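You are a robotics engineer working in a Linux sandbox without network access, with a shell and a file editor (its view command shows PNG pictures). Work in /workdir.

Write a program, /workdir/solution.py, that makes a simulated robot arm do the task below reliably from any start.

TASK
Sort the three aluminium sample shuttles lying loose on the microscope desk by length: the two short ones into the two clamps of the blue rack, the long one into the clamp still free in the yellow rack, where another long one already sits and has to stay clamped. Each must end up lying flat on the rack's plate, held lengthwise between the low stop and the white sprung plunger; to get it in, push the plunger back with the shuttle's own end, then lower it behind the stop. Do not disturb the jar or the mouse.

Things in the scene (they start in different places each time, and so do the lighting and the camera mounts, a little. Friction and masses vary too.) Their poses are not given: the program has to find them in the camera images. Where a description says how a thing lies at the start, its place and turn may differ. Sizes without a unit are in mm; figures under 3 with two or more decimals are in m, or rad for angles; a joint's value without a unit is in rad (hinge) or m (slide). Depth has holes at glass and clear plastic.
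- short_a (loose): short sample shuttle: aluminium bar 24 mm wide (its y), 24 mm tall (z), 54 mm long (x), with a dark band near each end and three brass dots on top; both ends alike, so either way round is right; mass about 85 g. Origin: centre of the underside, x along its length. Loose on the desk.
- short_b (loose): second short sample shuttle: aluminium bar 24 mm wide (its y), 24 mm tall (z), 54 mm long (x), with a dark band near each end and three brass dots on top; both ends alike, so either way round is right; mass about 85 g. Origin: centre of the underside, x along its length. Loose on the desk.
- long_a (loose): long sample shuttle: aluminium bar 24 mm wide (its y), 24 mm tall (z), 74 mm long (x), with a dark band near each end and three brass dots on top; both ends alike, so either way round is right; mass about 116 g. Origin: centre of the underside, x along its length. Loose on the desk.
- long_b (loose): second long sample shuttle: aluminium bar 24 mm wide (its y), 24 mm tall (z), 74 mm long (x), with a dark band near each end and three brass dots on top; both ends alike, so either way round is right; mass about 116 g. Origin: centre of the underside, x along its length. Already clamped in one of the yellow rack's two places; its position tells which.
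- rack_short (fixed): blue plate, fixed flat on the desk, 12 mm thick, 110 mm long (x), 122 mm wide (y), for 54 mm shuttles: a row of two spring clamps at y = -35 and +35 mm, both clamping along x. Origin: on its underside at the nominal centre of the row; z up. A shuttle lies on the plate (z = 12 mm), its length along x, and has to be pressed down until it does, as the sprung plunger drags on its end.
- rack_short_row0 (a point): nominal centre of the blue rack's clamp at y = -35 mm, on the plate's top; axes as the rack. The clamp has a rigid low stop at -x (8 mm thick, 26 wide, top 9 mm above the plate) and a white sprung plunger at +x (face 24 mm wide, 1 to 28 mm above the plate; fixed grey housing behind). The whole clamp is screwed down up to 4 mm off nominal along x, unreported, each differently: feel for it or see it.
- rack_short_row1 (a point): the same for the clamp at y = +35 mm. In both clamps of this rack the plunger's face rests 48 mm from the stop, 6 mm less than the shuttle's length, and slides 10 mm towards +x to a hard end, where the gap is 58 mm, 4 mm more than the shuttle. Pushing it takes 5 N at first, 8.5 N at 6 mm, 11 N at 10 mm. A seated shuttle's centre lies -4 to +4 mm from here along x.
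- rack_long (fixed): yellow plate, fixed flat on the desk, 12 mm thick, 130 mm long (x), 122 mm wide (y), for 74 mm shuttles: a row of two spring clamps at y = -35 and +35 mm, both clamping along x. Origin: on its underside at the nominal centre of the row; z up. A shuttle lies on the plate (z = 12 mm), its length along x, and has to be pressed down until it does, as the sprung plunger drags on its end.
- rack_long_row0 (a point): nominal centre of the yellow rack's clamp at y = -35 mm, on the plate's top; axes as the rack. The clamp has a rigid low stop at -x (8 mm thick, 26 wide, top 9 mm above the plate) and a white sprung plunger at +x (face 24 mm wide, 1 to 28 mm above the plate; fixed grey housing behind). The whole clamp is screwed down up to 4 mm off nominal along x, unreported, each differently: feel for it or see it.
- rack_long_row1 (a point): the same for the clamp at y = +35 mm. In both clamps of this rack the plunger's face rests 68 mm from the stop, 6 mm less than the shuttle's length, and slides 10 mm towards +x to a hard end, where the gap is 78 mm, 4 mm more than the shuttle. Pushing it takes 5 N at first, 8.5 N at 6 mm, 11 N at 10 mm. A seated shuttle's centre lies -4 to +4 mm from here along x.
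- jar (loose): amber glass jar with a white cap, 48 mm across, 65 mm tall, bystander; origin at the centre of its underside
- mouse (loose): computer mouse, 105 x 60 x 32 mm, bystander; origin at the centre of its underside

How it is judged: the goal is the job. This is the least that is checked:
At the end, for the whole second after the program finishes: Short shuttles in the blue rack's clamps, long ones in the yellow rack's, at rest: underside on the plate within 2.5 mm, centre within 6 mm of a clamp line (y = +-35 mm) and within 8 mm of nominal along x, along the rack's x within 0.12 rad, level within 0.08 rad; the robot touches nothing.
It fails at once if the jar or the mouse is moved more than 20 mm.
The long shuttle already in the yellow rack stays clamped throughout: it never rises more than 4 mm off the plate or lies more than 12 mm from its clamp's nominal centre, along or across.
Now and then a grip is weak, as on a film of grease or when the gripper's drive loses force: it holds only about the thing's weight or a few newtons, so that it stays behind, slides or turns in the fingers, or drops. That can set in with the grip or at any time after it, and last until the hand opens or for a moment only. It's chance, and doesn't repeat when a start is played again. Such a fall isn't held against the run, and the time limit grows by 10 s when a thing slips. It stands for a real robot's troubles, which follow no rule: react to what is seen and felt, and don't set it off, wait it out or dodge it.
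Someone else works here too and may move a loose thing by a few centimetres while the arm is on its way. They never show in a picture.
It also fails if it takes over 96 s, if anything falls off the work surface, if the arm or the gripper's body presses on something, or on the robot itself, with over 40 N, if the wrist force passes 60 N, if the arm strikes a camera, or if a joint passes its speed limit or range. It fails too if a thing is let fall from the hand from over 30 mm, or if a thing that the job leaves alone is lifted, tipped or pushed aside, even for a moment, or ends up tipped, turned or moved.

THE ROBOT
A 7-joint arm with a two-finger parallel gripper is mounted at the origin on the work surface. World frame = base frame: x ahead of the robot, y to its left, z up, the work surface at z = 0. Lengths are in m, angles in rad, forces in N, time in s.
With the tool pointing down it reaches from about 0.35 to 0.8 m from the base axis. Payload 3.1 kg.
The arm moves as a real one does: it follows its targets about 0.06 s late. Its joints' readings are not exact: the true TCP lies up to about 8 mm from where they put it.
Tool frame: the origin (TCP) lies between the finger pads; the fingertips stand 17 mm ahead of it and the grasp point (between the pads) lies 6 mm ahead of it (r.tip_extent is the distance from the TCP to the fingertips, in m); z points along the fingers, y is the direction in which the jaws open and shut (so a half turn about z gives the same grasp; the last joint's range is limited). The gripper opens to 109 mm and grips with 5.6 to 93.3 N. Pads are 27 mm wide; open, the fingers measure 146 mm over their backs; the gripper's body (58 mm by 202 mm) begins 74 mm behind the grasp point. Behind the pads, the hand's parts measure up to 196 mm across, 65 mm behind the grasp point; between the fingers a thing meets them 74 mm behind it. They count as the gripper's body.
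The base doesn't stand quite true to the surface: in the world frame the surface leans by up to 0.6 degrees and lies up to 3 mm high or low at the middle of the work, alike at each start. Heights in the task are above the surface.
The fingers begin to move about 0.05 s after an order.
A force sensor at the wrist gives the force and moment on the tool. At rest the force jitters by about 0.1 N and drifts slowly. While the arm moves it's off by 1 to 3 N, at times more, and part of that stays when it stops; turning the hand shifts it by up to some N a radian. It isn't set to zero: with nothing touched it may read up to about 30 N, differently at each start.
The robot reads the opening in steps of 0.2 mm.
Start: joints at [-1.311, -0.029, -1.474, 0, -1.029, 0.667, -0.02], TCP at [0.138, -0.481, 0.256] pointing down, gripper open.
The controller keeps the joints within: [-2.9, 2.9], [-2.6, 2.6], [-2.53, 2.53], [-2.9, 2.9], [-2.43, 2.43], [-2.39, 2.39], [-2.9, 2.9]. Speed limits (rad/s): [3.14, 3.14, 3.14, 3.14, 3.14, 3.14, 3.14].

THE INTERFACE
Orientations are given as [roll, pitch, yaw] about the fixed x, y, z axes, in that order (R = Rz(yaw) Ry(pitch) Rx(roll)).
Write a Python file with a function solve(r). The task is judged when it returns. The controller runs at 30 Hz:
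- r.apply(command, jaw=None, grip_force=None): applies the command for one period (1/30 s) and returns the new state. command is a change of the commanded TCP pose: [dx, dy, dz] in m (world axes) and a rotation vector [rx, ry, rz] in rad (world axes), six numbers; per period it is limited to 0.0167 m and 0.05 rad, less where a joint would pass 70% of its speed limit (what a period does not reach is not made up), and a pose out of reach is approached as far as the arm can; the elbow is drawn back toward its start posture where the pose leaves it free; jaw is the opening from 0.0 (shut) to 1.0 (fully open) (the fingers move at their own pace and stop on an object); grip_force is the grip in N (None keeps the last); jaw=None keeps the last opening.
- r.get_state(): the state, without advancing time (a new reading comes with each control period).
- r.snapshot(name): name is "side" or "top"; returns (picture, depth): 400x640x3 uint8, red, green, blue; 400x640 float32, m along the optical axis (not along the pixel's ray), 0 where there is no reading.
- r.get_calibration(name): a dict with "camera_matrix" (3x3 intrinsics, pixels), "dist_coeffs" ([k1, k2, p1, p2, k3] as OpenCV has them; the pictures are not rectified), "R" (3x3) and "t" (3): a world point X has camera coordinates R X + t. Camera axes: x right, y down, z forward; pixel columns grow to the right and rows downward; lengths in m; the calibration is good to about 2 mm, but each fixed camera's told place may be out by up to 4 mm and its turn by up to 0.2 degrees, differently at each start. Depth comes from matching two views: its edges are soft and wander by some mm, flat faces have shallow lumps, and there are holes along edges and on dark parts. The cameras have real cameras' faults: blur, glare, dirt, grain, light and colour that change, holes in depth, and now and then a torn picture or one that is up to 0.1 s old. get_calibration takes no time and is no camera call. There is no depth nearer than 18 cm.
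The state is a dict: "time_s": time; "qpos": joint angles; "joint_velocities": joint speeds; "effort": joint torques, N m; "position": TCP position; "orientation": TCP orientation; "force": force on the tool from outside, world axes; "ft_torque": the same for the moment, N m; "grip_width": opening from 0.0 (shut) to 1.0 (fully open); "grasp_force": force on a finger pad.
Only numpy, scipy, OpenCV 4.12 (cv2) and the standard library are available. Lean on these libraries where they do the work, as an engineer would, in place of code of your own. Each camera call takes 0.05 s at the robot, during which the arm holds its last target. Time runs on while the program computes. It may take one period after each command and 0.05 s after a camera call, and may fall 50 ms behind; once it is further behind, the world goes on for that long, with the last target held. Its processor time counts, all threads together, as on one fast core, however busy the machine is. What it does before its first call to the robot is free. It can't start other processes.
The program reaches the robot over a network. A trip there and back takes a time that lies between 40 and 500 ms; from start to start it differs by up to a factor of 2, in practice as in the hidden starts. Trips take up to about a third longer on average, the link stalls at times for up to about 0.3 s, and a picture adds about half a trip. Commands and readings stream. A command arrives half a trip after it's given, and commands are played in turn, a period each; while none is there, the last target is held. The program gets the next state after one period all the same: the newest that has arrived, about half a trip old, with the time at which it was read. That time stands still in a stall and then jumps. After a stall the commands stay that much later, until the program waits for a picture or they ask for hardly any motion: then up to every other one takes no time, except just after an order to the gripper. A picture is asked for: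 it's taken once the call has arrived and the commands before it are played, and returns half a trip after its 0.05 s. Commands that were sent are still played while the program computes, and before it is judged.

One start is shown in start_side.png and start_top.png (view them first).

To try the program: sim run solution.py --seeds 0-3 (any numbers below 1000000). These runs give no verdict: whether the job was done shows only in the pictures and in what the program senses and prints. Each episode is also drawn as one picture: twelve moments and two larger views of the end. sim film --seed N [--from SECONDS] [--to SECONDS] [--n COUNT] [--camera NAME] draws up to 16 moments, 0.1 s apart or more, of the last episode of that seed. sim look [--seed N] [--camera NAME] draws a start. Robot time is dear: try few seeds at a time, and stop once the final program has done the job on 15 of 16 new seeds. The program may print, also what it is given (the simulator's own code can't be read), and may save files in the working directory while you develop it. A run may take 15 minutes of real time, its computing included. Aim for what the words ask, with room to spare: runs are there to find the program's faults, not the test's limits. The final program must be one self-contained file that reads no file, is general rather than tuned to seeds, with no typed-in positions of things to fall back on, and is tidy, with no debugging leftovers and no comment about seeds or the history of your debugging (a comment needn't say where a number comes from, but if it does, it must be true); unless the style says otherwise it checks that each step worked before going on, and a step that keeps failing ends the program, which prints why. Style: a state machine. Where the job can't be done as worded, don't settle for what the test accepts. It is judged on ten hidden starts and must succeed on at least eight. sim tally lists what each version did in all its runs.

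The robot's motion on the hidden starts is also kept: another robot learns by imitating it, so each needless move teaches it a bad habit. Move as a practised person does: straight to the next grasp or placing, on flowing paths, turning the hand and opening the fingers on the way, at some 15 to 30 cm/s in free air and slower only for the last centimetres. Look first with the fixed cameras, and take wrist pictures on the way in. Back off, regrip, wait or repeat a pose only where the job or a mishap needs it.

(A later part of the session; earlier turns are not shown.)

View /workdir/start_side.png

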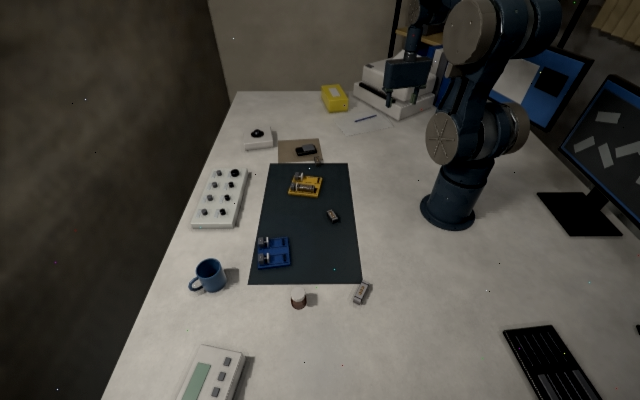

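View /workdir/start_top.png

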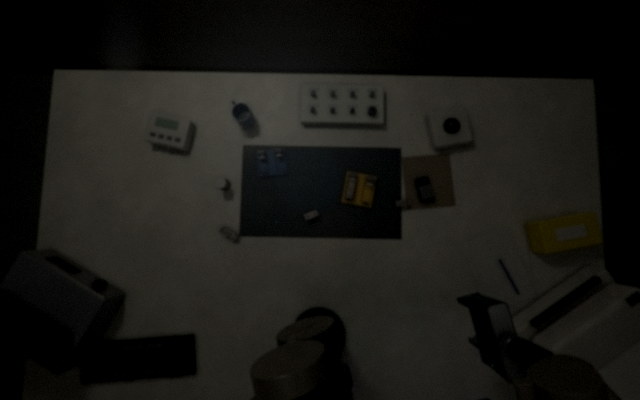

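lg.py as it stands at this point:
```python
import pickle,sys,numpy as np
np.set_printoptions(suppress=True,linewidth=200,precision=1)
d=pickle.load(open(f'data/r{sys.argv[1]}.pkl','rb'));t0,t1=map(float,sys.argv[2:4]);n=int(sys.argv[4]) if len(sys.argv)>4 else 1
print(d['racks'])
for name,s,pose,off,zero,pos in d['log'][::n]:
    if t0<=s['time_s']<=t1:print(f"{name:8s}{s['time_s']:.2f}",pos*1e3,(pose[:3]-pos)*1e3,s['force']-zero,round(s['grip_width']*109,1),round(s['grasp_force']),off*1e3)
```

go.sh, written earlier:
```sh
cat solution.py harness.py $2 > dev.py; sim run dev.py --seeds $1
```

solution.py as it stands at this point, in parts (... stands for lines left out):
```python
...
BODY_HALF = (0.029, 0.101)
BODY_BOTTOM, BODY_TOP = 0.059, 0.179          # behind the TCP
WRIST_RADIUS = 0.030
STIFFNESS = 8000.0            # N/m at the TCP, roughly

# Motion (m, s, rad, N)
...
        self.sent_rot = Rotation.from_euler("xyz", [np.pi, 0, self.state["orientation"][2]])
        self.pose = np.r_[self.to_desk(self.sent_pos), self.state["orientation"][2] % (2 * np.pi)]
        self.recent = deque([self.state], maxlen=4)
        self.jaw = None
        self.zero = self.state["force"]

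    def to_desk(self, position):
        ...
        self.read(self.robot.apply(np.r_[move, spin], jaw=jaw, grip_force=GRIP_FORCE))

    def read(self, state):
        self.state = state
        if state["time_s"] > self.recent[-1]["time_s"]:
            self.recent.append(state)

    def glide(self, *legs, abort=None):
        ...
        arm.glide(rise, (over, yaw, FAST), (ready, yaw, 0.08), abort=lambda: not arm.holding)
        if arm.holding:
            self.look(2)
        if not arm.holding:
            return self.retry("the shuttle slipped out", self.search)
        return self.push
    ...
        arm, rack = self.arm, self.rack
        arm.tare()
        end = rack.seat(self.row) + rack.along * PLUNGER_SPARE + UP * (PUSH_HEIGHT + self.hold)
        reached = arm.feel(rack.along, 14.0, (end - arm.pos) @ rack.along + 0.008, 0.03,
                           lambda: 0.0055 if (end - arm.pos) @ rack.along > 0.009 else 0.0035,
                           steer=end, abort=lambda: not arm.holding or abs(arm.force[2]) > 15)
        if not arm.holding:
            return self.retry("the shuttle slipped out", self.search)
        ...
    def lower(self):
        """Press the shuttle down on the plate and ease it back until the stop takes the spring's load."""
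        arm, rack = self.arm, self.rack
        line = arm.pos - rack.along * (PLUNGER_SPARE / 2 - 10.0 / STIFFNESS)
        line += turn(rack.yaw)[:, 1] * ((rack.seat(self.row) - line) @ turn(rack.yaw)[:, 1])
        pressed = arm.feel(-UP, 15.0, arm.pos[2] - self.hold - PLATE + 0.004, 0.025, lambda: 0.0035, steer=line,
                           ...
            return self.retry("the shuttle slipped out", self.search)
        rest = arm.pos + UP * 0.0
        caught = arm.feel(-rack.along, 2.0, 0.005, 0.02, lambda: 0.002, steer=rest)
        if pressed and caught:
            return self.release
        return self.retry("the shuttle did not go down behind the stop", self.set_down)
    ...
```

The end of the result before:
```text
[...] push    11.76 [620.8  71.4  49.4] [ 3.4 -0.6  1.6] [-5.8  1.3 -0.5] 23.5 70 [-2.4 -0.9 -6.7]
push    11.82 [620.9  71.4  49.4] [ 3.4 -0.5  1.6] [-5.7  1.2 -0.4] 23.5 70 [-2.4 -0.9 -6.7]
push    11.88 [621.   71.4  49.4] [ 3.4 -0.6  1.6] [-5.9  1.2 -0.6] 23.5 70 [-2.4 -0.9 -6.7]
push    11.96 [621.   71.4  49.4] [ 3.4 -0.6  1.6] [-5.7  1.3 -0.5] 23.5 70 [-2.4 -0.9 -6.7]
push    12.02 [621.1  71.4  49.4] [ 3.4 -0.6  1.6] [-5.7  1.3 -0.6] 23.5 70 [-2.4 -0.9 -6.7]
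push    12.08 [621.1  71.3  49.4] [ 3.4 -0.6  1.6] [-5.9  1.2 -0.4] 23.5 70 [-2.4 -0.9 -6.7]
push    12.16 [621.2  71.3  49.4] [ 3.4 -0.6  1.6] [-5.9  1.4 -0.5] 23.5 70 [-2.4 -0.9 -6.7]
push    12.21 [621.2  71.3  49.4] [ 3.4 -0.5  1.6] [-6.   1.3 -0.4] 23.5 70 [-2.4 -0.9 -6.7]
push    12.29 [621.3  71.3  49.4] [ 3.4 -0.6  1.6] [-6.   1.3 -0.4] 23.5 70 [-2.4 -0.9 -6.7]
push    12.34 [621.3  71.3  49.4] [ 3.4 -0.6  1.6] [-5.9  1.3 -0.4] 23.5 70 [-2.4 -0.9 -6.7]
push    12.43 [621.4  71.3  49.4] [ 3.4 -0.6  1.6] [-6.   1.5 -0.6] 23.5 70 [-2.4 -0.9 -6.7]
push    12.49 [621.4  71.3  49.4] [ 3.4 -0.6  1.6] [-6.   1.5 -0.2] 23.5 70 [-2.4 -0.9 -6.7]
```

```bash
cd /workdir; python3 - <<'E'
s=open('solution.py').read()
s=s.replace('STIFFNESS = 8000.0            # N/m at the TCP, roughly','GIVE = 0.00045                # m/N by which the TCP yields to a level push, roughly')
a=s.index('    def feel(');b=s.index('    def grip(')
s=s[:a]+'''    def feel(self, direction, force, limit, speed, lead, line=None, abort=None):
        """Advance until resisted by force (True), or until limit metres are travelled or abort() (False).

        The command never runs more than lead ahead of the last reading, which bounds the force
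        however late the readings are. The hand is steered onto the line through the point line.
        """
        start, velocity = self.pos, 0.0
        for _ in range(int(4 / PERIOD)):
            if -self.force @ direction > force:
                return True
            if (self.pos - start) @ direction > limit or (abort and abort()):
                return False
            room = lead - (self.pose[:3] - self.pos) @ direction
            velocity = np.clip(room / 0.06, 0, min(speed(), velocity + 0.25 * PERIOD))
            move = direction * velocity * PERIOD
            if line is not None and self.fresh:
                aside = line - self.pos
                move += 0.08 * (aside - direction * (aside @ direction))
            self.step(self.pose + np.r_[move, 0])
        return False

    def shift(self, position, periods=4):
        """A small, quick move while in contact."""
        for pose in np.linspace(self.pose, np.r_[position, self.pose[3]], periods + 1)[1:]:
            self.step(pose)

'''+s[b:]
s=s.replace('''        self.state = state
        if state["time_s"] > self.recent[-1]["time_s"]:
''','''        self.state, self.fresh = state, state["time_s"] > self.recent[-1]["time_s"]
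        if self.fresh:
''').replace("        self.jaw = None\n","        self.fresh = True\n        self.jaw = None\n")
a=s.index('        reached = arm.feel');b=s.index('        if not arm.holding:',a)
s=s[:a]+'''        reached = arm.feel(rack.along, 15.0, (end - arm.pos) @ rack.along + 0.008, lambda: 0.035, 0.013,
                           line=end, abort=lambda: not arm.holding or abs(arm.force[2]) > 15)
'''+s[b:]
a=s.index('        line = arm.pos - rack');b=s.index('        if pressed and caught')
s=s[:a]+'''        line = arm.pos - rack.along * PLUNGER_SPARE / 2
        across = turn(rack.yaw)[:, 1]
        line += across * ((rack.seat(self.row) - line) @ across)
        arm.shift(arm.pose[:3] + rack.along * ((line - arm.pose[:3]) @ rack.along + 10.0 * GIVE) - UP * 0.002)
        pressed = arm.feel(-UP, 15.0, arm.pos[2] - self.hold - PLATE + 0.004, lambda: 0.025, 0.0025, line=line,
                           abort=lambda: not arm.holding)
        if not arm.holding:
            return self.retry("the shuttle slipped out", self.search)
        arm.shift(at_height(arm.pose, arm.pos[2] - 0.0005) - rack.along * 0.002, 2)
        caught = arm.feel(-rack.along, 1.0, 0.005, lambda: 0.03, 0.006)
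'''+s[b:]
open('solution.py','w').write(s)
E
bash go.sh 0-0; python3 lg.py 1 10 14.5
```

```text
seed 0: ran (42.69 s, 0.81 s of it while the program computed)
  peaks (forces smoothed over 0.04 s; joint_speed as a share of its limit): {'wrist_N': 29.6, 'joint_speed': 0.49}
  printed:
     12.7 s  a 54 mm shuttle is clamped
     23.9 s  a 54 mm shuttle is clamped
     35.6 s  a 74 mm shuttle is clamped
     survey@0.0 choose@1.6 approach@1.6 grasp@4.2 carry@6.2 push@9.6[ 7.3 -0.9 14.1] lower@11.0[2.9 0.9 1.8] release@12.5
     choose@12.7 approach@12.7 grasp@15.3 carry@17.5 push@20.4[ 5.1 -1.2 14.5] lower@21.5[ 0.7  1.3 -0.1] release@23.6
     choose@23.9 approach@23.9 grasp@26.6 carry@29.2 push@32.0[11.4  0.9 13.7] lower@33.4[ 6.9 -0.5 -1.2] release@35.3
     choose@35.6 inspect@35.6
    END 37.125
    saved 1
seed 0 drawn, picture: /workdir/pics/film_16_0.png
1 run
[(0.074, array([ 0.7, -0.1,  0. ]), np.float64(0.0907102377430582), (np.float64(-0.0007210435805819573), np.float64(-0.003606441589150442))), (0.054, array([0.6, 0.1, 0. ]), np.float64(6.089914494490327), (np.float64(0.00304856850951034), np.float64(-0.00424899989392613)))]
push    10.01 [610.6  73.7  51.8] [ 4.1 -1.7 -0.1] [-0.4  0.3 -0.3] 23.5 70 [-2.8 -1.2 -7.6]
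push    10.04 [611.7  73.4  51.5] [ 4.2 -1.6  0.2] [-0.2  0.4 -0.2] 23.5 70 [-2.8 -1.2 -7.6]
push    10.07 [612.7  73.1  51.2] [ 4.3 -1.6  0.5] [-0.2  0.4 -0.1] 23.5 70 [-2.8 -1.2 -7.6]
push    10.11 [613.7  72.8  50.9] [ 4.5 -1.5  0.8] [-0.1  0.1 -0.1] 23.5 70 [-2.8 -1.2 -7.6]
push    10.14 [614.7  72.5  50.7] [ 4.6 -1.4  0.9] [-0.1  0.3 -0.4] 23.5 70 [-2.8 -1.2 -7.6]
push    10.18 [615.8  72.3  50.7] [ 4.7 -1.3  1. ] [-0.1  0.2 -0.2] 23.5 70 [-2.8 -1.2 -7.6]
push    10.21 [616.9  72.   50.6] [ 4.7 -1.3  1.1] [-0.5  0.2 -0.2] 23.5 70 [-2.8 -1.2 -7.6]
push    10.23 [617.8  71.8  50.7] [ 5.  -1.3  1.1] [-0.5  0.2 -0. ] 23.5 70 [-2.8 -1.2 -7.6]
push    10.27 [619.   71.6  50.8] [ 4.9 -1.3  1. ] [-0.4 -0.1 -0.3] 23.5 70 [-2.8 -1.2 -7.6]
push    10.31 [620.4  71.4  50.9] [ 4.7 -1.2  0.9] [ 0.8 -0.1 -0.6] 23.5 70 [-2.8 -1.2 -7.6]
push    10.34 [620.4  71.2  50.9] [ 5.8 -1.3  0.9] [-2.9  0.8  0.7] 23.5 70 [-2.8 -1.2 -7.6]
push    10.37 [620.4  71.1  50.8] [ 6.9 -1.4  1. ] [-4.2  1.   1. ] 23.5 70 [-2.8 -1.2 -7.6]
push    10.41 [620.6  71.   50.5] [ 7.9 -1.4  1.3] [-5.8  1.6  1.3] 23.5 70 [-2.8 -1.2 -7.6]
push    10.44 [621.3  70.8  50.2] [ 8.4 -1.4  1.6] [-6.1  1.8  1.1] 23.5 70 [-2.8 -1.2 -7.6]
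push    10.47 [622.4  70.6  50.1] [ 8.4 -1.4  1.8] [-5.6  1.4  1.2] 23.5 70 [-2.8 -1.2 -7.6]
push    10.51 [623.4  70.4  50.1] [ 8.6 -1.3  1.9] [-6.3  1.5  1.5] 23.5 70 [-2.8 -1.2 -7.6]
push    10.53 [624.   70.3  50.1] [ 9.2 -1.4  1.9] [-6.7  1.6  1.8] 23.5 70 [-2.8 -1.2 -7.6]
push    10.57 [624.8  70.1  50.1] [ 9.5 -1.4  2. ] [-7.3  1.5  1.9] 23.5 70 [-2.8 -1.2 -7.6]
push    10.61 [625.7  69.9  50.1] [ 9.7 -1.3  2.1] [-7.8  1.7  1.9] 23.5 70 [-2.8 -1.2 -7.6]
push    10.64 [626.5  69.8  49.9] [10.1 -1.3  2.3] [-8.2  1.4  1.8] 23.5 70 [-2.8 -1.2 -7.6]
push    10.68 [627.2  69.6  49.9] [10.6 -1.4  2.5] [-8.7  1.8  2.3] 23.5 70 [-2.8 -1.2 -7.6]
push    10.70 [627.8  69.5  49.8] [11.2 -1.4  2.6] [-8.8  1.9  2.4] 23.5 70 [-2.8 -1.2 -7.6]
push    10.74 [628.8  69.4  49.8] [11.1 -1.4  2.7] [-9.6  1.9  2.3] 23.5 70 [-2.8 -1.2 -7.6]
push    10.78 [629.5  69.2  49.8] [11.4 -1.4  2.8] [-10.4   2.    2.5] 23.5 70 [-2.8 -1.2 -7.6]
push    10.81 [630.3  69.   49.8] [11.5 -1.3  3. ] [-10.8   2.    2.7] 23.5 70 [-2.8 -1.2 -7.6]
push    10.83 [630.6  68.9  49.7] [12.  -1.3  3.1] [-12.3   2.8   3.4] 23.5 70 [-2.8 -1.2 -7.6]
push    10.88 [630.7  68.9  49.6] [12.5 -1.3  3.3] [-13.7   3.3   3.5] 23.5 70 [-2.8 -1.2 -7.6]
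push    10.89 [630.7  68.9  49.5] [12.7 -1.3  3.5] [-13.9   3.3   3.8] 23.5 70 [-2.8 -1.2 -7.6]
push    10.93 [630.8  68.9  49.3] [12.8 -1.3  3.9] [-15.2   3.7   3.8] 23.5 70 [-2.8 -1.2 -7.6]
push    10.97 [630.8  68.8  49.1] [12.9 -1.2  4.2] [-16.1   4.3   4.3] 23.5 70 [-2.8 -1.2 -7.6]
lower   11.01 [630.8  68.8  49. ] [10.3 -0.6  3.8] [-16.9   4.3   4.8] 23.5 70 [-2.8 -1.2 -7.6]
lower   11.03 [630.8  68.8  49. ] [ 7.8 -0.1  3.3] [-17.1   4.2   4.6] 23.5 70 [-2.8 -1.2 -7.6]
lower   11.07 [630.8  68.8  48.9] [5.2 0.4 2.9] [-17.2   4.1   4.2] 23.5 70 [-2.8 -1.2 -7.6]
lower   11.11 [630.8  68.8  48.9] [2.7 0.9 2.4] [-17.2   4.1   4.2] 23.5 70 [-2.8 -1.2 -7.6]
lower   11.14 [630.7  68.8  48.7] [2.6 1.  2.3] [-15.4   4.3   4.9] 23.5 70 [-2.8 -1.2 -7.6]
lower   11.17 [630.6  68.7  48.4] [2.6 1.2 2.1] [-12.6   3.4   3. ] 23.5 70 [-2.8 -1.2 -7.6]
lower   11.21 [630.   68.8  47.9] [3.1 1.1 1.7] [-8.5  1.9  1.3] 23.5 70 [-2.8 -1.2 -7.6]
lower   11.24 [628.   69.2  47.7] [5.  0.8 1.1] [-9.   1.7  0.9] 23.5 70 [-2.8 -1.2 -7.6]
lower   11.28 [625.9  69.7  47.9] [7.1 0.4 0.1] [-11.8   1.1  -0.7] 23.5 70 [-2.8 -1.2 -7.6]
lower   11.30 [625.7  69.9  48. ] [ 7.6  0.2 -0.9] [-10.5   0.7  -0.1] 23.5 70 [-2.8 -1.2 -7.6]
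lower   11.34 [626.8  69.9  47.9] [ 6.8  0.3 -1.6] [-8.1  0.9  1.4] 23.5 70 [-2.8 -1.2 -7.6]
lower   11.37 [627.2  69.8  47.8] [ 6.5  0.3 -2. ] [-8.4  1.6  2.1] 23.5 70 [-2.8 -1.2 -7.6]
lower   11.41 [627.4  69.9  47.2] [ 6.4  0.3 -1.7] [-8.8  0.9  2. ] 23.5 70 [-2.8 -1.2 -7.6]
lower   11.43 [627.6  70.1  46.6] [ 6.4  0.1 -1.6] [-8.7  1.7  2.1] 23.5 70 [-2.8 -1.2 -7.6]
lower   11.47 [627.6  70.4  45.3] [ 6.5 -0.2 -0.7] [-8.5  2.4  1.7] 23.5 70 [-2.8 -1.2 -7.6]
lower   11.51 [627.3  70.2  44. ] [ 6.9 -0.1 -0.2] [-8.4  2.5  1.4] 23.5 70 [-2.8 -1.2 -7.6]
lower   11.54 [627.1  70.1  42.9] [7.2 0.1 0. ] [-8.1  1.7  1.3] 23.5 70 [-2.8 -1.2 -7.6]
lower   11.57 [627.2  70.1  42.4] [ 7.3  0.1 -0.3] [-8.2  1.9  1.5] 23.5 70 [-2.8 -1.2 -7.6]
lower   11.61 [627.2  70.1  42. ] [ 7.4  0.1 -0.8] [-9.   1.6  2. ] 23.5 70 [-2.8 -1.2 -7.6]
lower   11.64 [627.4  70.2  41.7] [ 7.4 -0.  -1.3] [-9.3  1.6  2.7] 23.5 70 [-2.8 -1.2 -7.6]
lower   11.68 [627.7  70.3  41.2] [ 7.2 -0.1 -1.4] [-8.9  1.7  2.3] 23.5 70 [-2.8 -1.2 -7.6]
lower   11.71 [627.9  70.2  40.3] [ 7.1 -0.1 -1.2] [-8.8  2.   2.2] 23.5 70 [-2.8 -1.2 -7.6]
lower   11.74 [627.9  70.3  39.3] [ 7.2 -0.2 -0.9] [-8.8  1.6  1.9] 23.5 70 [-2.8 -1.2 -7.6]
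lower   11.76 [627.9  70.3  38.8] [ 7.3 -0.2 -1.3] [-9.1  1.9  1.9] 23.5 70 [-2.8 -1.2 -7.6]
lower   11.81 [627.7  70.3  37.4] [ 7.5 -0.2 -0.5] [-9.2  1.8  5.7] 23.5 70 [-2.8 -1.2 -7.6]
lower   11.83 [627.7  70.3  37.2] [ 7.7 -0.3 -1.1] [-11.5   2.2  13.9] 23.5 70 [-2.8 -1.2 -7.6]
lower   11.88 [628.4  70.2  37.3] [ 7.  -0.2 -2. ] [-10.    0.6   6.7] 23.5 70 [-2.8 -1.2 -7.6]
lower   11.91 [628.5  70.2  37.1] [ 7.  -0.2 -2. ] [-12.6   1.1  19.6] 23.5 70 [-2.8 -1.2 -7.6]
lower   11.94 [628.7  70.2  37.1] [ 6.8 -0.2 -2.3] [-13.1   1.4  16.6] 23.5 70 [-2.8 -1.2 -7.6]
lower   11.97 [629.1  70.2  37. ] [ 5.4 -0.  -1.3] [-13.5   0.1  22.4] 23.5 70 [-2.8 -1.2 -7.6]
lower   12.01 [629.1  70.2  37. ] [ 4.5  0.1 -0.3] [-15.3   0.5  26.1] 23.5 70 [-2.8 -1.2 -7.6]
lower   12.03 [629.3  70.3  37. ] [ 4.   0.2 -0.4] [-15.8   0.7  26.2] 23.5 70 [-2.8 -1.2 -7.6]
lower   12.07 [629.5  70.3  37. ] [ 3.2  0.3 -0.3] [-14.8   0.6  27.6] 23.5 70 [-2.8 -1.2 -7.6]
lower   12.10 [629.5  70.3  37. ] [ 2.4  0.4 -0.3] [-14.8   0.7  25.1] 23.5 70 [-2.8 -1.2 -7.6]
lower   12.14 [629.6  70.3  37.1] [ 1.4  0.6 -0.4] [-11.9   0.8  16.7] 23.5 70 [-2.8 -1.2 -7.6]
lower   12.18 [629.6  70.2  37.1] [ 0.4  0.8 -0.4] [-10.7   0.2  12.5] 23.5 70 [-2.8 -1.2 -7.6]
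lower   12.20 [629.5  70.3  37. ] [-0.5  1.  -0.4] [-10.2  -0.1  13.3] 23.5 70 [-2.8 -1.2 -7.6]
lower   12.23 [629.5  70.3  37. ] [-1.4  1.2 -0.4] [-9.2  0.  13.1] 23.5 70 [-2.8 -1.2 -7.6]
lower   12.28 [629.3  70.4  36.9] [-2.3  1.3 -0.3] [-7.9 -0.3 12.4] 23.5 70 [-2.8 -1.2 -7.6]
lower   12.30 [629.   70.5  36.9] [-2.9  1.3 -0.3] [-7.5 -0.2 12. ] 23.5 70 [-2.8 -1.2 -7.6]
lower   12.34 [628.   70.9  36.9] [-2.9  1.2 -0.3] [-7.3  0.2 11.8] 23.5 70 [-2.8 -1.2 -7.6]
lower   12.36 [627.5  71.   36.9] [-3.4  1.2 -0.3] [-7.   0.2 11.2] 23.5 70 [-2.8 -1.2 -7.6]
lower   12.40 [627.   71.2  36.9] [-3.9  1.3 -0.3] [-5.  -1.6  8.4] 23.5 70 [-2.8 -1.2 -7.6]
lower   12.44 [626.9  71.2  36.9] [-4.8  1.4 -0.3] [-3.1 -1.5  6.8] 23.5 70 [-2.8 -1.2 -7.6]
lower   12.47 [626.9  71.2  36.9] [-5.3  1.5 -0.2] [-1.8 -1.9  5.5] 23.5 70 [-2.8 -1.2 -7.6]
lower   12.51 [626.9  71.3  36.9] [-5.5  1.5 -0.2] [ 0.4 -2.7  2.8] 23.5 70 [-2.8 -1.2 -7.6]
lower   12.54 [626.8  71.4  36.8] [-5.6  1.4 -0.2] [ 2.2 -3.   1.7] 23.5 70 [-2.8 -1.2 -7.6]
release 12.57 [626.7  71.5  36.8] [-5.6  1.3 -0.1] [ 4.2 -3.7 -0. ] 23.5 70 [-2.8 -1.2 -7.6]
release 12.61 [626.7  71.6  36.8] [-5.5  1.2 -0.2] [ 5.7 -4.6 -1.9] 23.5 70 [-2.8 -1.2 -7.6]
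release 12.64 [626.7  71.7  36.9] [-5.5  1.1 -0.3] [ 6.3 -4.9 -2.5] 23.5 70 [-2.8 -1.2 -7.6]
release 12.68 [626.7  71.8  37. ] [-5.5  1.  -0.4] [ 6.4 -4.9 -2.9] 23.5 70 [-2.8 -1.2 -7.6]
release 12.71 [625.1  72.5  37.1] [-3.9  0.3 -0.5] [0.1 1.9 2.2] 25.8 0 [-2.8 -1.2 -7.6]
release 12.74 [622.9  72.5  36.7] [-1.7  0.3 -0.1] [-1.3 -1.8  1.3] 30.4 0 [-2.8 -1.2 -7.6]
approach12.78 [622.   73.   36.1] [-0.8 -0.2  0.6] [-0.6  1.6  0.6] 35.8 0 [-2.8 -1.2 -7.6]
approach12.80 [621.8  72.9  35.8] [-0.6 -0.1  1.1] [0.6 0.  0.1] 38.3 0 [-2.8 -1.2 -7.6]
approach12.82 [621.5  72.9  35.7] [-0.3 -0.1  1.5] [-0.4  0.4  0.4] 39.8 0 [-2.8 -1.2 -7.6]
approach12.87 [621.5  72.9  35.9] [-0.3 -0.1  1.9] [-0.4 -0.3  0.9] 41.1 0 [-2.8 -1.2 -7.6]
approach12.90 [621.9  73.   36.1] [-0.8 -0.2  2.5] [0.4 0.1 1.1] 41.5 0 [-2.8 -1.2 -7.6]
approach12.94 [622.1  73.2  36.3] [-0.9 -0.4  3.6] [0.5 0.1 1.2] 41.9 0 [-2.8 -1.2 -7.6]
approach12.97 [621.8  73.2  36.2] [-0.6 -0.4  5.3] [ 0.5 -0.2  1.2] 41.9 0 [-2.8 -1.2 -7.6]
approach13.01 [621.1  73.1  36.2] [ 0.1 -0.3  7.2] [ 0.5 -0.3  0.5] 41.9 0 [-2.8 -1.2 -7.6]
approach13.04 [620.3  73.1  36.6] [ 0.8 -0.3  9.2] [ 0.1 -0.1  0.4] 41.9 0 [-2.8 -1.2 -7.6]
approach13.07 [619.9  73.1  37.1] [ 1.  -0.2 11.2] [0.2 0.2 0.2] 41.9 0 [-2.8 -1.2 -7.6]
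approach13.11 [619.3  73.   38.6] [ 1.2  0.  12.4] [-0.2  0.3 -0.1] 41.9 0 [-2.8 -1.2 -7.6]
approach13.14 [619.2  73.   40.4] [ 0.6  0.2 13.5] [-0.1 -0.4  0. ] 41.9 0 [-2.8 -1.2 -7.6]
approach13.18 [619.4  73.1  42.9] [-0.5  0.5 14.1] [-0.2  0.1  0.2] 42.1 0 [-2.8 -1.2 -7.6]
approach13.21 [619.7  73.1  45.8] [-2.3  1.  14.4] [ 0.3 -0.3  0.3] 42.1 0 [-2.8 -1.2 -7.6]
approach13.24 [620.1  73.2  49. ] [-4.4  1.4 14.5] [0.2 0.  0.1] 42.1 0 [-2.8 -1.2 -7.6]
approach13.28 [620.1  73.4  52.5] [-6.5  2.  14.4] [0.4 0.1 0. ] 42.1 0 [-2.8 -1.2 -7.6]
approach13.29 [619.9  73.6  54.2] [-9.   2.7 16.1] [ 0.9 -0.2  0.2] 42.1 0 [-2.8 -1.2 -7.6]
approach13.34 [618.8  74.2  59.7] [-10.8   3.1  14.1] [ 0.9 -0.3  0.6] 42.1 0 [-2.8 -1.2 -7.6]
approach13.37 [617.9  74.6  62.5] [-13.3   3.8  14.6] [1.  0.1 0.4] 42.1 0 [-2.8 -1.2 -7.6]
approach13.41 [615.9  75.5  67.2] [-15.1   4.2  13.1] [1.2 0.1 0.8] 42.1 0 [-2.8 -1.2 -7.6]
approach13.44 [613.5  76.4  70.9] [-16.9   4.8  12.5] [0.7 0.6 1.4] 42.1 0 [-2.8 -1.2 -7.6]
approach13.47 [610.5  77.4  74.4] [-18.4   5.3  11.7] [0.5 0.3 1.4] 42.1 0 [-2.8 -1.2 -7.6]
approach13.51 [606.7  78.5  77.9] [-19.6   6.   10.7] [0.3 0.4 0.8] 42.1 0 [-2.8 -1.2 -7.6]
approach13.53 [604.7  79.   79.6] [-22.9   7.2  11.3] [-0.1  0.4  0.7] 42.1 0 [-2.8 -1.2 -7.6]
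approach13.57 [599.9  80.7  83.7] [-23.7   7.5   9.2] [0.1 0.2 0.8] 43.4 0 [-2.8 -1.2 -7.6]
approach13.60 [595.7  82.2  86.8] [-25.5   8.    8. ] [0.6 0.1 0.4] 47.6 0 [-2.8 -1.2 -7.6]
approach13.64 [590.   84.3  90.4] [-25.9   8.    6.1] [0.2 0.1 0.9] 52.4 0 [-2.8 -1.2 -7.6]
approach13.66 [587.5  85.2  91.7] [-29.7   9.2   6.5] [ 0.7 -0.2  1.3] 53.6 0 [-2.8 -1.2 -7.6]
approach13.71 [579.3  88.1  95.1] [-27.9   8.5   4.7] [ 0.3 -0.1  1. ] 55.1 0 [-2.8 -1.2 -7.6]
approach13.74 [573.3  90.2  97.1] [-28.2   8.6   4.4] [-0.1  0.3  1.4] 55.5 0 [-2.8 -1.2 -7.6]
approach13.78 [567.   92.3  98.9] [-28.2   8.7   4.3] [ 0.3 -0.3  2. ] 55.9 0 [-2.8 -1.2 -7.6]
approach13.80 [562.1  93.9 100.1] [-29.7   9.2   4.7] [-0.2 -1.   1.7] 55.9 0 [-2.8 -1.2 -7.6]
approach13.84 [553.9  96.6 102.2] [-27.9   8.7   4.2] [-0.4 -0.3  1.2] 55.9 0 [-2.8 -1.2 -7.6]
approach13.88 [547.5  98.9 103.8] [-27.7   8.6   4.2] [-0.4  0.4  0.6] 56.1 0 [-2.8 -1.2 -7.6]
approach13.91 [541.  101.1 105.5] [-27.6   8.6   4.1] [-0.1 -0.5  1. ] 56.1 0 [-2.8 -1.2 -7.6]
approach13.94 [534.7 103.2 107.2] [-27.7   8.5   4. ] [-0.6  0.3  0.8] 56.1 0 [-2.8 -1.2 -7.6]
approach13.97 [528.5 105.4 109. ] [-27.8   8.5   3.9] [-0.7  0.2  2.6] 56.1 0 [-2.8 -1.2 -7.6]
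approach14.01 [522.2 107.6 110.7] [-27.8   8.5   3.8] [ 0.1 -0.1  1.6] 56.1 0 [-2.8 -1.2 -7.6]
approach14.03 [517.5 109.4 112. ] [-29.4   8.9   4.2] [-0.2  0.6  1.3] 56.1 0 [-2.8 -1.2 -7.6]
approach14.07 [509.7 112.1 114.2] [-27.7   8.3   3.6] [0.8 0.9 1.9] 56.1 0 [-2.8 -1.2 -7.6]
approach14.10 [504.9 113.8 115.4] [-28.9   8.6   3.9] [0.2 0.8 1.9] 56.1 0 [-2.8 -1.2 -7.6]
approach14.14 [497.  116.4 117.5] [-26.7   7.9   3.2] [0.6 0.9 0.6] 56.1 0 [-2.8 -1.2 -7.6]
approach14.18 [490.7 118.6 119.2] [-25.7   7.6   3. ] [0.1 0.9 1.1] 56.1 0 [-2.8 -1.2 -7.6]
approach14.20 [486.  120.2 120.5] [-26.    7.6   2.9] [0.2 0.6 0.9] 56.1 0 [-2.8 -1.2 -7.6]
approach14.24 [478.5 122.9 122.6] [-23.    6.5   2. ] [0.1 0.2 0.6] 56.1 0 [-2.8 -1.2 -7.6]
approach14.28 [472.8 124.9 124.2] [-21.4   5.9   1.4] [ 0.2 -0.1  0.9] 56.1 0 [-2.8 -1.2 -7.6]
approach14.31 [467.3 126.9 125.8] [-19.8   5.2   0.9] [-0.1  1.   1.4] 56.1 0 [-2.8 -1.2 -7.6]
approach14.34 [462.3 128.7 127.2] [-18.1   4.6   0.3] [0.  0.6 1.2] 56.1 0 [-2.8 -1.2 -7.6]
approach14.37 [458.8 130.  128.3] [-17.6   4.3  -0. ] [-0.2  0.5  1.1] 56.1 0 [-2.8 -1.2 -7.6]
approach14.41 [453.5 131.9 129.8] [-14.9   3.3  -0.9] [0.7 0.2 1. ] 56.1 0 [-2.8 -1.2 -7.6]
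approach14.44 [449.8 133.3 130.9] [-13.3   2.6  -1.4] [0.2 0.8 0.1] 56.1 0 [-2.8 -1.2 -7.6]
approach14.47 [446.3 134.5 131.8] [-11.6   2.1  -1.8] [0.2 0.5 1.2] 56.1 0 [-2.8 -1.2 -7.6]
```

View /workdir/pics/film_16_0.png

```bash
cd /workdir; python3 lg.py 1 32.3 35.7
```

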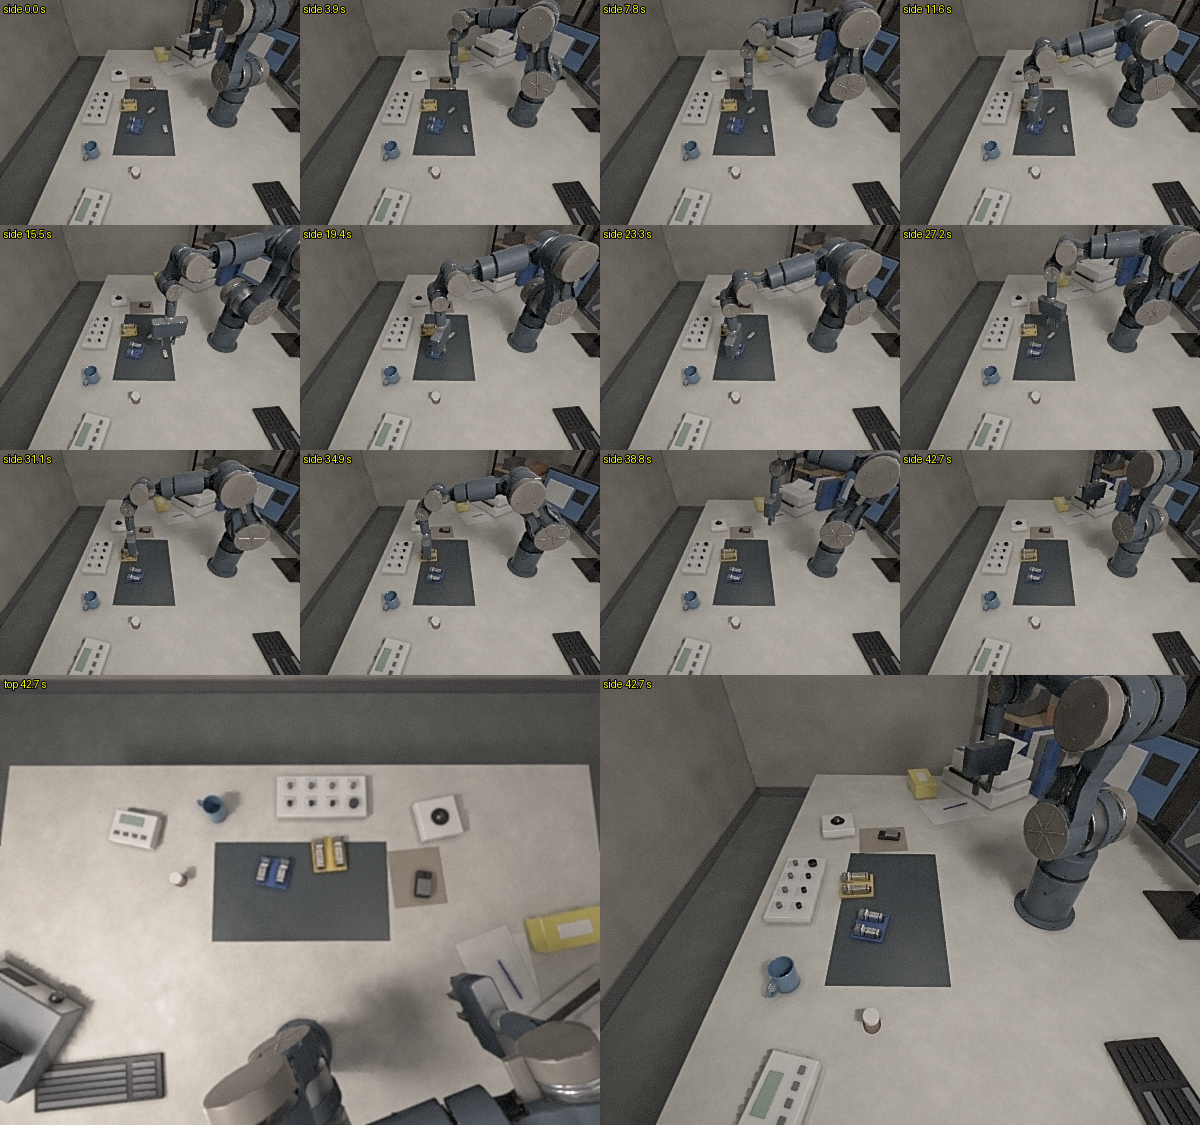

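```text
[(0.074, array([ 0.7, -0.1,  0. ]), np.float64(0.0907102377430582), (np.float64(-0.0007210435805819573), np.float64(-0.003606441589150442))), (0.054, array([0.6, 0.1, 0. ]), np.float64(6.089914494490327), (np.float64(0.00304856850951034), np.float64(-0.00424899989392613)))]
push    32.33 [678.4 -70.3  51.8] [ 4.4 -0.3 -0.1] [-0.2 -0.3 -0.3] 23.7 70 [-1.6  0.3 -7.1]
push    32.37 [679.5 -70.3  51.7] [ 4.4 -0.2 -0. ] [-0.4 -0.2  0.2] 23.7 70 [-1.6  0.3 -7.1]
push    32.39 [680.4 -70.3  51.5] [ 4.7 -0.2  0.1] [0.  0.1 0.1] 23.7 70 [-1.6  0.3 -7.1]
push    32.43 [681.8 -70.2  51.1] [ 4.5 -0.2  0.4] [-0.1 -0.4 -0.2] 23.7 70 [-1.6  0.3 -7.1]
push    32.47 [682.8 -70.2  50.9] [ 4.6 -0.2  0.7] [-0.4 -0.  -0. ] 23.7 70 [-1.6  0.3 -7.1]
push    32.48 [683.3 -70.2  50.7] [ 5.3 -0.1  0.8] [-0.1  0.1  0.1] 23.7 70 [-1.6  0.3 -7.1]
push    32.53 [684.9 -70.1  50.5] [ 4.8 -0.1  1.1] [-0.1 -0.1 -0.4] 23.7 70 [-1.6  0.3 -7.1]
push    32.57 [686.  -70.   50.4] [ 4.9 -0.2  1.2] [-0.2 -0.1 -0.1] 23.7 70 [-1.6  0.3 -7.1]
push    32.60 [687.2 -69.9  50.4] [ 4.9 -0.2  1.2] [-0.3 -0.5 -0. ] 23.7 70 [-1.6  0.3 -7.1]
push    32.63 [688.3 -69.9  50.5] [ 4.9 -0.2  1.2] [ 0.1 -0.4 -0.1] 23.7 70 [-1.6  0.3 -7.1]
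push    32.67 [689.6 -69.8  50.6] [ 4.8 -0.2  1.1] [-0.1 -0.3 -0.4] 23.7 70 [-1.6  0.3 -7.1]
push    32.68 [690.2 -69.8  50.7] [ 5.4 -0.1  1.1] [-0.1  0.   0. ] 23.7 70 [-1.6  0.3 -7.1]
push    32.73 [691.2 -69.7  50.8] [ 5.6 -0.1  1. ] [-2.3 -0.7  1. ] 23.7 70 [-1.6  0.3 -7.1]
push    32.77 [691.3 -69.5  50.7] [ 6.6 -0.2  1.1] [-3.8 -0.4  0.8] 23.7 70 [-1.6  0.3 -7.1]
push    32.80 [691.3 -69.4  50.5] [ 7.7 -0.2  1.3] [-5.5 -0.8  0.9] 23.7 70 [-1.6  0.3 -7.1]
push    32.83 [691.6 -69.3  50.3] [ 8.6 -0.2  1.6] [-6.  -0.7  1. ] 23.7 70 [-1.6  0.3 -7.1]
push    32.87 [692.9 -69.2  50. ] [ 8.5 -0.3  1.9] [-5.7 -0.6  0.7] 23.7 70 [-1.6  0.3 -7.1]
push    32.90 [693.9 -69.1  50. ] [ 8.6 -0.3  2.1] [-6.2 -0.6  1. ] 23.7 70 [-1.6  0.3 -7.1]
push    32.93 [694.8 -69.   50. ] [ 9.  -0.4  2.1] [-7.  -1.   1.2] 23.7 70 [-1.6  0.3 -7.1]
push    32.97 [695.6 -68.9  50. ] [ 9.3 -0.4  2.2] [-7.4 -0.8  1.3] 23.7 70 [-1.6  0.3 -7.1]
push    33.00 [696.3 -68.9  49.9] [ 9.7 -0.4  2.4] [-8.  -0.7  1.6] 23.7 70 [-1.6  0.3 -7.1]
push    33.03 [697.1 -68.8  49.8] [10.1 -0.4  2.5] [-8.4 -0.7  1.5] 23.7 70 [-1.6  0.3 -7.1]
push    33.07 [697.9 -68.7  49.8] [10.5 -0.5  2.7] [-8.8 -0.7  1.7] 23.7 70 [-1.6  0.3 -7.1]
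push    33.10 [698.6 -68.6  49.7] [10.9 -0.5  2.8] [-9.3 -0.4  1.9] 23.7 70 [-1.6  0.3 -7.1]
push    33.13 [699.4 -68.5  49.7] [11.3 -0.5  3. ] [-9.4 -0.5  1.4] 23.7 70 [-1.6  0.3 -7.1]
push    33.17 [700.2 -68.5  49.7] [11.5 -0.6  3.1] [-9.8 -0.6  2.1] 23.7 70 [-1.6  0.3 -7.1]
push    33.18 [700.6 -68.4  49.6] [12.  -0.6  3.2] [-10.   -0.6   2.4] 23.7 70 [-1.6  0.3 -7.1]
push    33.23 [701.6 -68.4  49.6] [11.7 -0.6  3.3] [-9.8 -0.9  1.6] 23.7 70 [-1.6  0.3 -7.1]
push    33.26 [701.5 -68.3  49.5] [12.5 -0.7  3.6] [-13.   -1.3   2.4] 23.7 70 [-1.6  0.3 -7.1]
push    33.30 [701.6 -68.2  49.2] [12.7 -0.8  4. ] [-14.5  -1.1   2.7] 23.7 70 [-1.6  0.3 -7.1]
push    33.33 [701.7 -68.1  49. ] [12.9 -0.9  4.3] [-14.9  -1.3   2.7] 23.7 70 [-1.6  0.3 -7.1]
push    33.36 [701.6 -68.1  48.7] [13.1 -1.   4.8] [-15.7  -1.5   2.8] 23.7 70 [-1.6  0.3 -7.1]
lower   33.39 [701.7 -68.   48.5] [10.4 -1.3  4.5] [-16.8  -1.1   3. ] 23.7 70 [-1.6  0.3 -7.1]
lower   33.43 [701.7 -68.   48.4] [ 7.8 -1.6  4.1] [-17.1  -1.4   3.3] 23.7 70 [-1.6  0.3 -7.1]
lower   33.47 [701.7 -68.   48.4] [ 5.2 -1.8  3.6] [-17.5  -1.4   3.6] 23.7 70 [-1.6  0.3 -7.1]
lower   33.50 [701.7 -68.   48.4] [ 2.6 -2.   3.1] [-17.3  -0.9   3.7] 23.7 70 [-1.6  0.3 -7.1]
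lower   33.53 [701.6 -68.   48.1] [ 2.5 -2.1  3.1] [-15.   -1.3   3.8] 23.7 70 [-1.6  0.3 -7.1]
lower   33.56 [701.5 -67.9  47.7] [ 2.5 -2.3  2.9] [-11.6  -1.5   2.2] 23.7 70 [-1.6  0.3 -7.1]
lower   33.60 [700.8 -67.8  47.2] [ 3.1 -2.5  2.7] [-7.8 -1.4  1. ] 23.7 70 [-1.6  0.3 -7.1]
lower   33.62 [699.3 -67.9  47.1] [ 4.5 -2.5  1.9] [-8.3 -1.2 -0.1] 23.7 70 [-1.6  0.3 -7.1]
lower   33.66 [697.  -68.1  47.4] [ 6.8 -2.4  0.7] [-10.9  -1.4  -1.5] 23.7 70 [-1.6  0.3 -7.1]
lower   33.70 [696.8 -68.4  48. ] [ 7.2 -2.2 -0.7] [-9.2 -0.4 -0.5] 23.7 70 [-1.6  0.3 -7.1]
lower   33.73 [697.8 -68.4  48.1] [ 6.4 -2.3 -1.6] [-7.8 -0.4 -0.3] 23.7 70 [-1.6  0.3 -7.1]
lower   33.77 [698.2 -68.3  47.8] [ 6.2 -2.4 -1.9] [-8.2 -0.5  1.8] 23.7 70 [-1.6  0.3 -7.1]
lower   33.80 [698.2 -68.3  47.3] [ 6.3 -2.5 -1.7] [-8.8 -0.3  2.4] 23.7 70 [-1.6  0.3 -7.1]
lower   33.83 [698.3 -68.4  46.6] [ 6.3 -2.5 -1.4] [-8.5 -0.4  2.3] 23.7 70 [-1.6  0.3 -7.1]
lower   33.85 [698.3 -68.5  46. ] [ 6.4 -2.5 -1.5] [-8.5 -0.9  2.5] 23.7 70 [-1.6  0.3 -7.1]
lower   33.89 [698.2 -68.5  44.5] [ 6.7 -2.5 -0.5] [-8.5 -1.   2.2] 23.7 70 [-1.6  0.3 -7.1]
lower   33.92 [697.9 -68.5  43.3] [ 7.1 -2.5 -0.1] [-8.5 -0.6  1.4] 23.7 70 [-1.6  0.3 -7.1]
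lower   33.96 [697.5 -68.5  42.3] [ 7.6 -2.6  0. ] [-9.  -0.6  1.2] 23.7 70 [-1.6  0.3 -7.1]
lower   33.99 [697.6 -68.6  41.8] [ 7.7 -2.6 -0.3] [-8.9 -0.5  1.3] 23.7 70 [-1.6  0.3 -7.1]
lower   34.02 [697.8 -68.6  41.5] [ 7.7 -2.6 -0.9] [-9.1 -0.1  2. ] 23.7 70 [-1.6  0.3 -7.1]
lower   34.07 [698.5 -68.6  41.1] [ 7.2 -2.6 -1.2] [-9.1 -0.1  2. ] 23.7 70 [-1.6  0.3 -7.1]
lower   34.10 [698.7 -68.7  40.5] [ 7.  -2.6 -1.4] [-9.  -0.3  2.5] 23.7 70 [-1.6  0.3 -7.1]
lower   34.12 [698.8 -68.8  39.9] [ 7.  -2.5 -1.4] [-9.2 -0.3  2.3] 23.7 70 [-1.6  0.3 -7.1]
lower   34.16 [698.9 -68.9  39. ] [ 7.  -2.5 -1.1] [-9.3 -0.6  2.3] 23.7 70 [-1.6  0.3 -7.1]
lower   34.20 [698.9 -68.9  37.7] [ 7.1 -2.4 -0.6] [-9.2 -0.6  1.4] 23.7 70 [-1.6  0.3 -7.1]
lower   34.23 [698.8 -68.9  36.9] [ 7.2 -2.5 -0.7] [-9.2 -0.8  1.4] 23.7 70 [-1.6  0.3 -7.1]
lower   34.27 [698.7 -68.9  35.8] [ 7.4 -2.5 -0.3] [-9.2 -0.7  1.3] 23.7 70 [-1.6  0.3 -7.1]
lower   34.30 [698.7 -69.   35. ] [ 7.5 -2.4 -0.4] [-9.5 -0.5  1.2] 23.7 70 [-1.6  0.3 -7.1]
lower   34.33 [698.8 -69.   34.5] [ 7.4 -2.4 -0.7] [-9.5 -0.5  2.8] 23.7 70 [-1.6  0.3 -7.1]
lower   34.37 [698.9 -69.   34.4] [ 7.4 -2.4 -1.4] [-11.5  -0.1   8.9] 23.7 70 [-1.6  0.3 -7.1]
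lower   34.39 [699.4 -69.   34.4] [ 7.  -2.4 -2.1] [-10.8   0.4   5.6] 23.7 70 [-1.6  0.3 -7.1]
lower   34.39 [699.4 -69.   34.4] [ 7.  -2.4 -2.3] [-10.8   0.4   5.6] 23.7 70 [-1.6  0.3 -7.1]
lower   34.39 [699.4 -69.   34.4] [ 7.  -2.4 -2.4] [-10.8   0.4   5.6] 23.7 70 [-1.6  0.3 -7.1]
lower   34.39 [699.4 -69.   34.4] [ 7.  -2.4 -2.5] [-10.8   0.4   5.6] 23.7 70 [-1.6  0.3 -7.1]
lower   34.39 [699.4 -69.   34.4] [ 7.  -2.4 -2.5] [-10.8   0.4   5.6] 23.7 70 [-1.6  0.3 -7.1]
lower   34.57 [700.6 -69.   34.2] [ 5.8 -2.4 -2.2] [-14.1   1.   19.3] 23.7 70 [-1.6  0.3 -7.1]
lower   34.59 [700.6 -69.   34.1] [ 5.7 -2.5 -2.4] [-14.3   0.9  20.5] 23.7 70 [-1.6  0.3 -7.1]
lower   34.63 [700.6 -69.   34.2] [ 4.7 -2.5 -1.5] [-14.1   1.4  19.1] 23.7 70 [-1.6  0.3 -7.1]
lower   34.67 [700.6 -69.1  34.1] [ 3.7 -2.6 -0.5] [-14.1   1.3  20.3] 23.7 70 [-1.6  0.3 -7.1]
lower   34.70 [700.6 -69.   34.1] [ 3.5 -2.6 -0.5] [-14.7   1.2  21.4] 23.7 70 [-1.6  0.3 -7.1]
lower   34.73 [700.7 -69.   34. ] [ 2.8 -2.7 -0.4] [-14.6   1.2  22.5] 23.7 70 [-1.6  0.3 -7.1]
lower   34.76 [701.  -69.1  34.1] [ 1.7 -2.8 -0.5] [-14.3   1.4  22.6] 23.7 70 [-1.6  0.3 -7.1]
lower   34.80 [701.  -69.1  34.1] [ 0.7 -2.8 -0.4] [-14.8   1.3  22.4] 23.7 70 [-1.6  0.3 -7.1]
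lower   34.83 [701.1 -69.1  34.1] [-0.4 -2.9 -0.4] [-14.7   1.4  23. ] 23.7 70 [-1.6  0.3 -7.1]
lower   34.87 [701.1 -69.1  34.1] [-1.4 -3.  -0.5] [-12.4   1.7  18.2] 23.7 70 [-1.6  0.3 -7.1]
lower   34.89 [701.1 -69.1  34.1] [-2.4 -3.1 -0.5] [-10.4   1.9  12. ] 23.7 70 [-1.6  0.3 -7.1]
lower   34.93 [701.1 -69.1  34.1] [-3.4 -3.2 -0.4] [-9.4  1.7 11.4] 23.7 70 [-1.6  0.3 -7.1]
lower   34.97 [701.1 -69.1  34. ] [-4.3 -3.2 -0.4] [-8.2  1.7 10.7] 23.7 70 [-1.6  0.3 -7.1]
lower   35.00 [700.7 -69.2  34. ] [-4.8 -3.2 -0.3] [-8.   1.2 11.4] 23.7 70 [-1.6  0.3 -7.1]
lower   35.03 [700.  -69.3  34. ] [-4.6 -3.2 -0.3] [-7.6  1.6 11.3] 23.7 70 [-1.6  0.3 -7.1]
lower   35.07 [699.2 -69.4  34. ] [-4.4 -3.1 -0.3] [-7.5  1.2 10.8] 23.7 70 [-1.6  0.3 -7.1]
lower   35.10 [698.3 -69.6  34. ] [-4.2 -3.  -0.3] [-6.8  1.2 10.5] 23.7 70 [-1.6  0.3 -7.1]
lower   35.13 [697.5 -69.7  33.9] [-4.3 -3.  -0.3] [-7.1  1.2  9.3] 23.7 70 [-1.6  0.3 -7.1]
lower   35.17 [697.5 -69.7  33.9] [-5.1 -3.  -0.3] [-3.8  2.3  6.4] 23.7 70 [-1.6  0.3 -7.1]
lower   35.20 [697.4 -69.8  33.9] [-5.4 -3.  -0.3] [-2.4  2.1  5.2] 23.7 70 [-1.6  0.3 -7.1]
lower   35.23 [697.4 -69.8  33.9] [-5.6 -3.  -0.3] [-0.9  2.3  3. ] 23.7 70 [-1.6  0.3 -7.1]
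lower   35.27 [697.4 -69.8  33.9] [-5.6 -3.  -0.2] [-0.2  2.5  3.6] 23.7 70 [-1.6  0.3 -7.1]
lower   35.30 [697.3 -69.8  33.8] [-5.7 -3.  -0.2] [0.8 3.2 2.8] 23.7 70 [-1.6  0.3 -7.1]
lower   35.33 [697.3 -69.9  33.8] [-5.7 -2.9 -0.2] [2.6 3.7 2.7] 23.7 70 [-1.6  0.3 -7.1]
release 35.37 [697.3 -70.   33.8] [-5.7 -2.8 -0.2] [5.  4.8 1.6] 23.7 70 [-1.6  0.3 -7.1]
release 35.40 [697.2 -70.2  33.9] [-5.6 -2.6 -0.3] [ 6.2  4.8 -0.9] 23.7 70 [-1.6  0.3 -7.1]
release 35.42 [697.3 -70.3  34. ] [-5.7 -2.5 -0.4] [ 6.5  4.4 -1.7] 23.7 70 [-1.6  0.3 -7.1]
release 35.47 [697.3 -70.5  34.1] [-5.6 -2.3 -0.5] [ 6.5  4.4 -1.7] 23.7 70 [-1.6  0.3 -7.1]
release 35.50 [697.2 -70.6  34.1] [-5.6 -2.2 -0.5] [ 6.7  4.4 -1.6] 23.7 70 [-1.6  0.3 -7.1]
release 35.53 [696.9 -70.8  34.2] [-5.3 -2.  -0.5] [6.6 2.3 1.5] 24.5 0 [-1.6  0.3 -7.1]
release 35.57 [694.2 -71.2  33.9] [-2.5 -1.6 -0.3] [-1.8 -0.9  1.5] 27.9 0 [-1.6  0.3 -7.1]
release 35.60 [692.8 -71.7  33.3] [-1.2 -1.2  0.3] [-1.5 -0.6  1. ] 33.1 0 [-1.6  0.3 -7.1]
inspect 35.63 [692.6 -71.9  32.8] [-0.9 -0.9  0.9] [ 0.9 -0.1  0.2] 37.7 0 [-1.6  0.3 -7.1]
inspect 35.67 [692.  -71.9  32.5] [-0.3 -0.9  1.4] [-0.5 -0.5  0.4] 39.8 0 [-1.6  0.3 -7.1]
inspect 35.70 [691.9 -71.8  32.6] [-0.2 -1.   1.6] [-0.6  0.3  0.6] 40.9 0 [-1.6  0.3 -7.1]
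```

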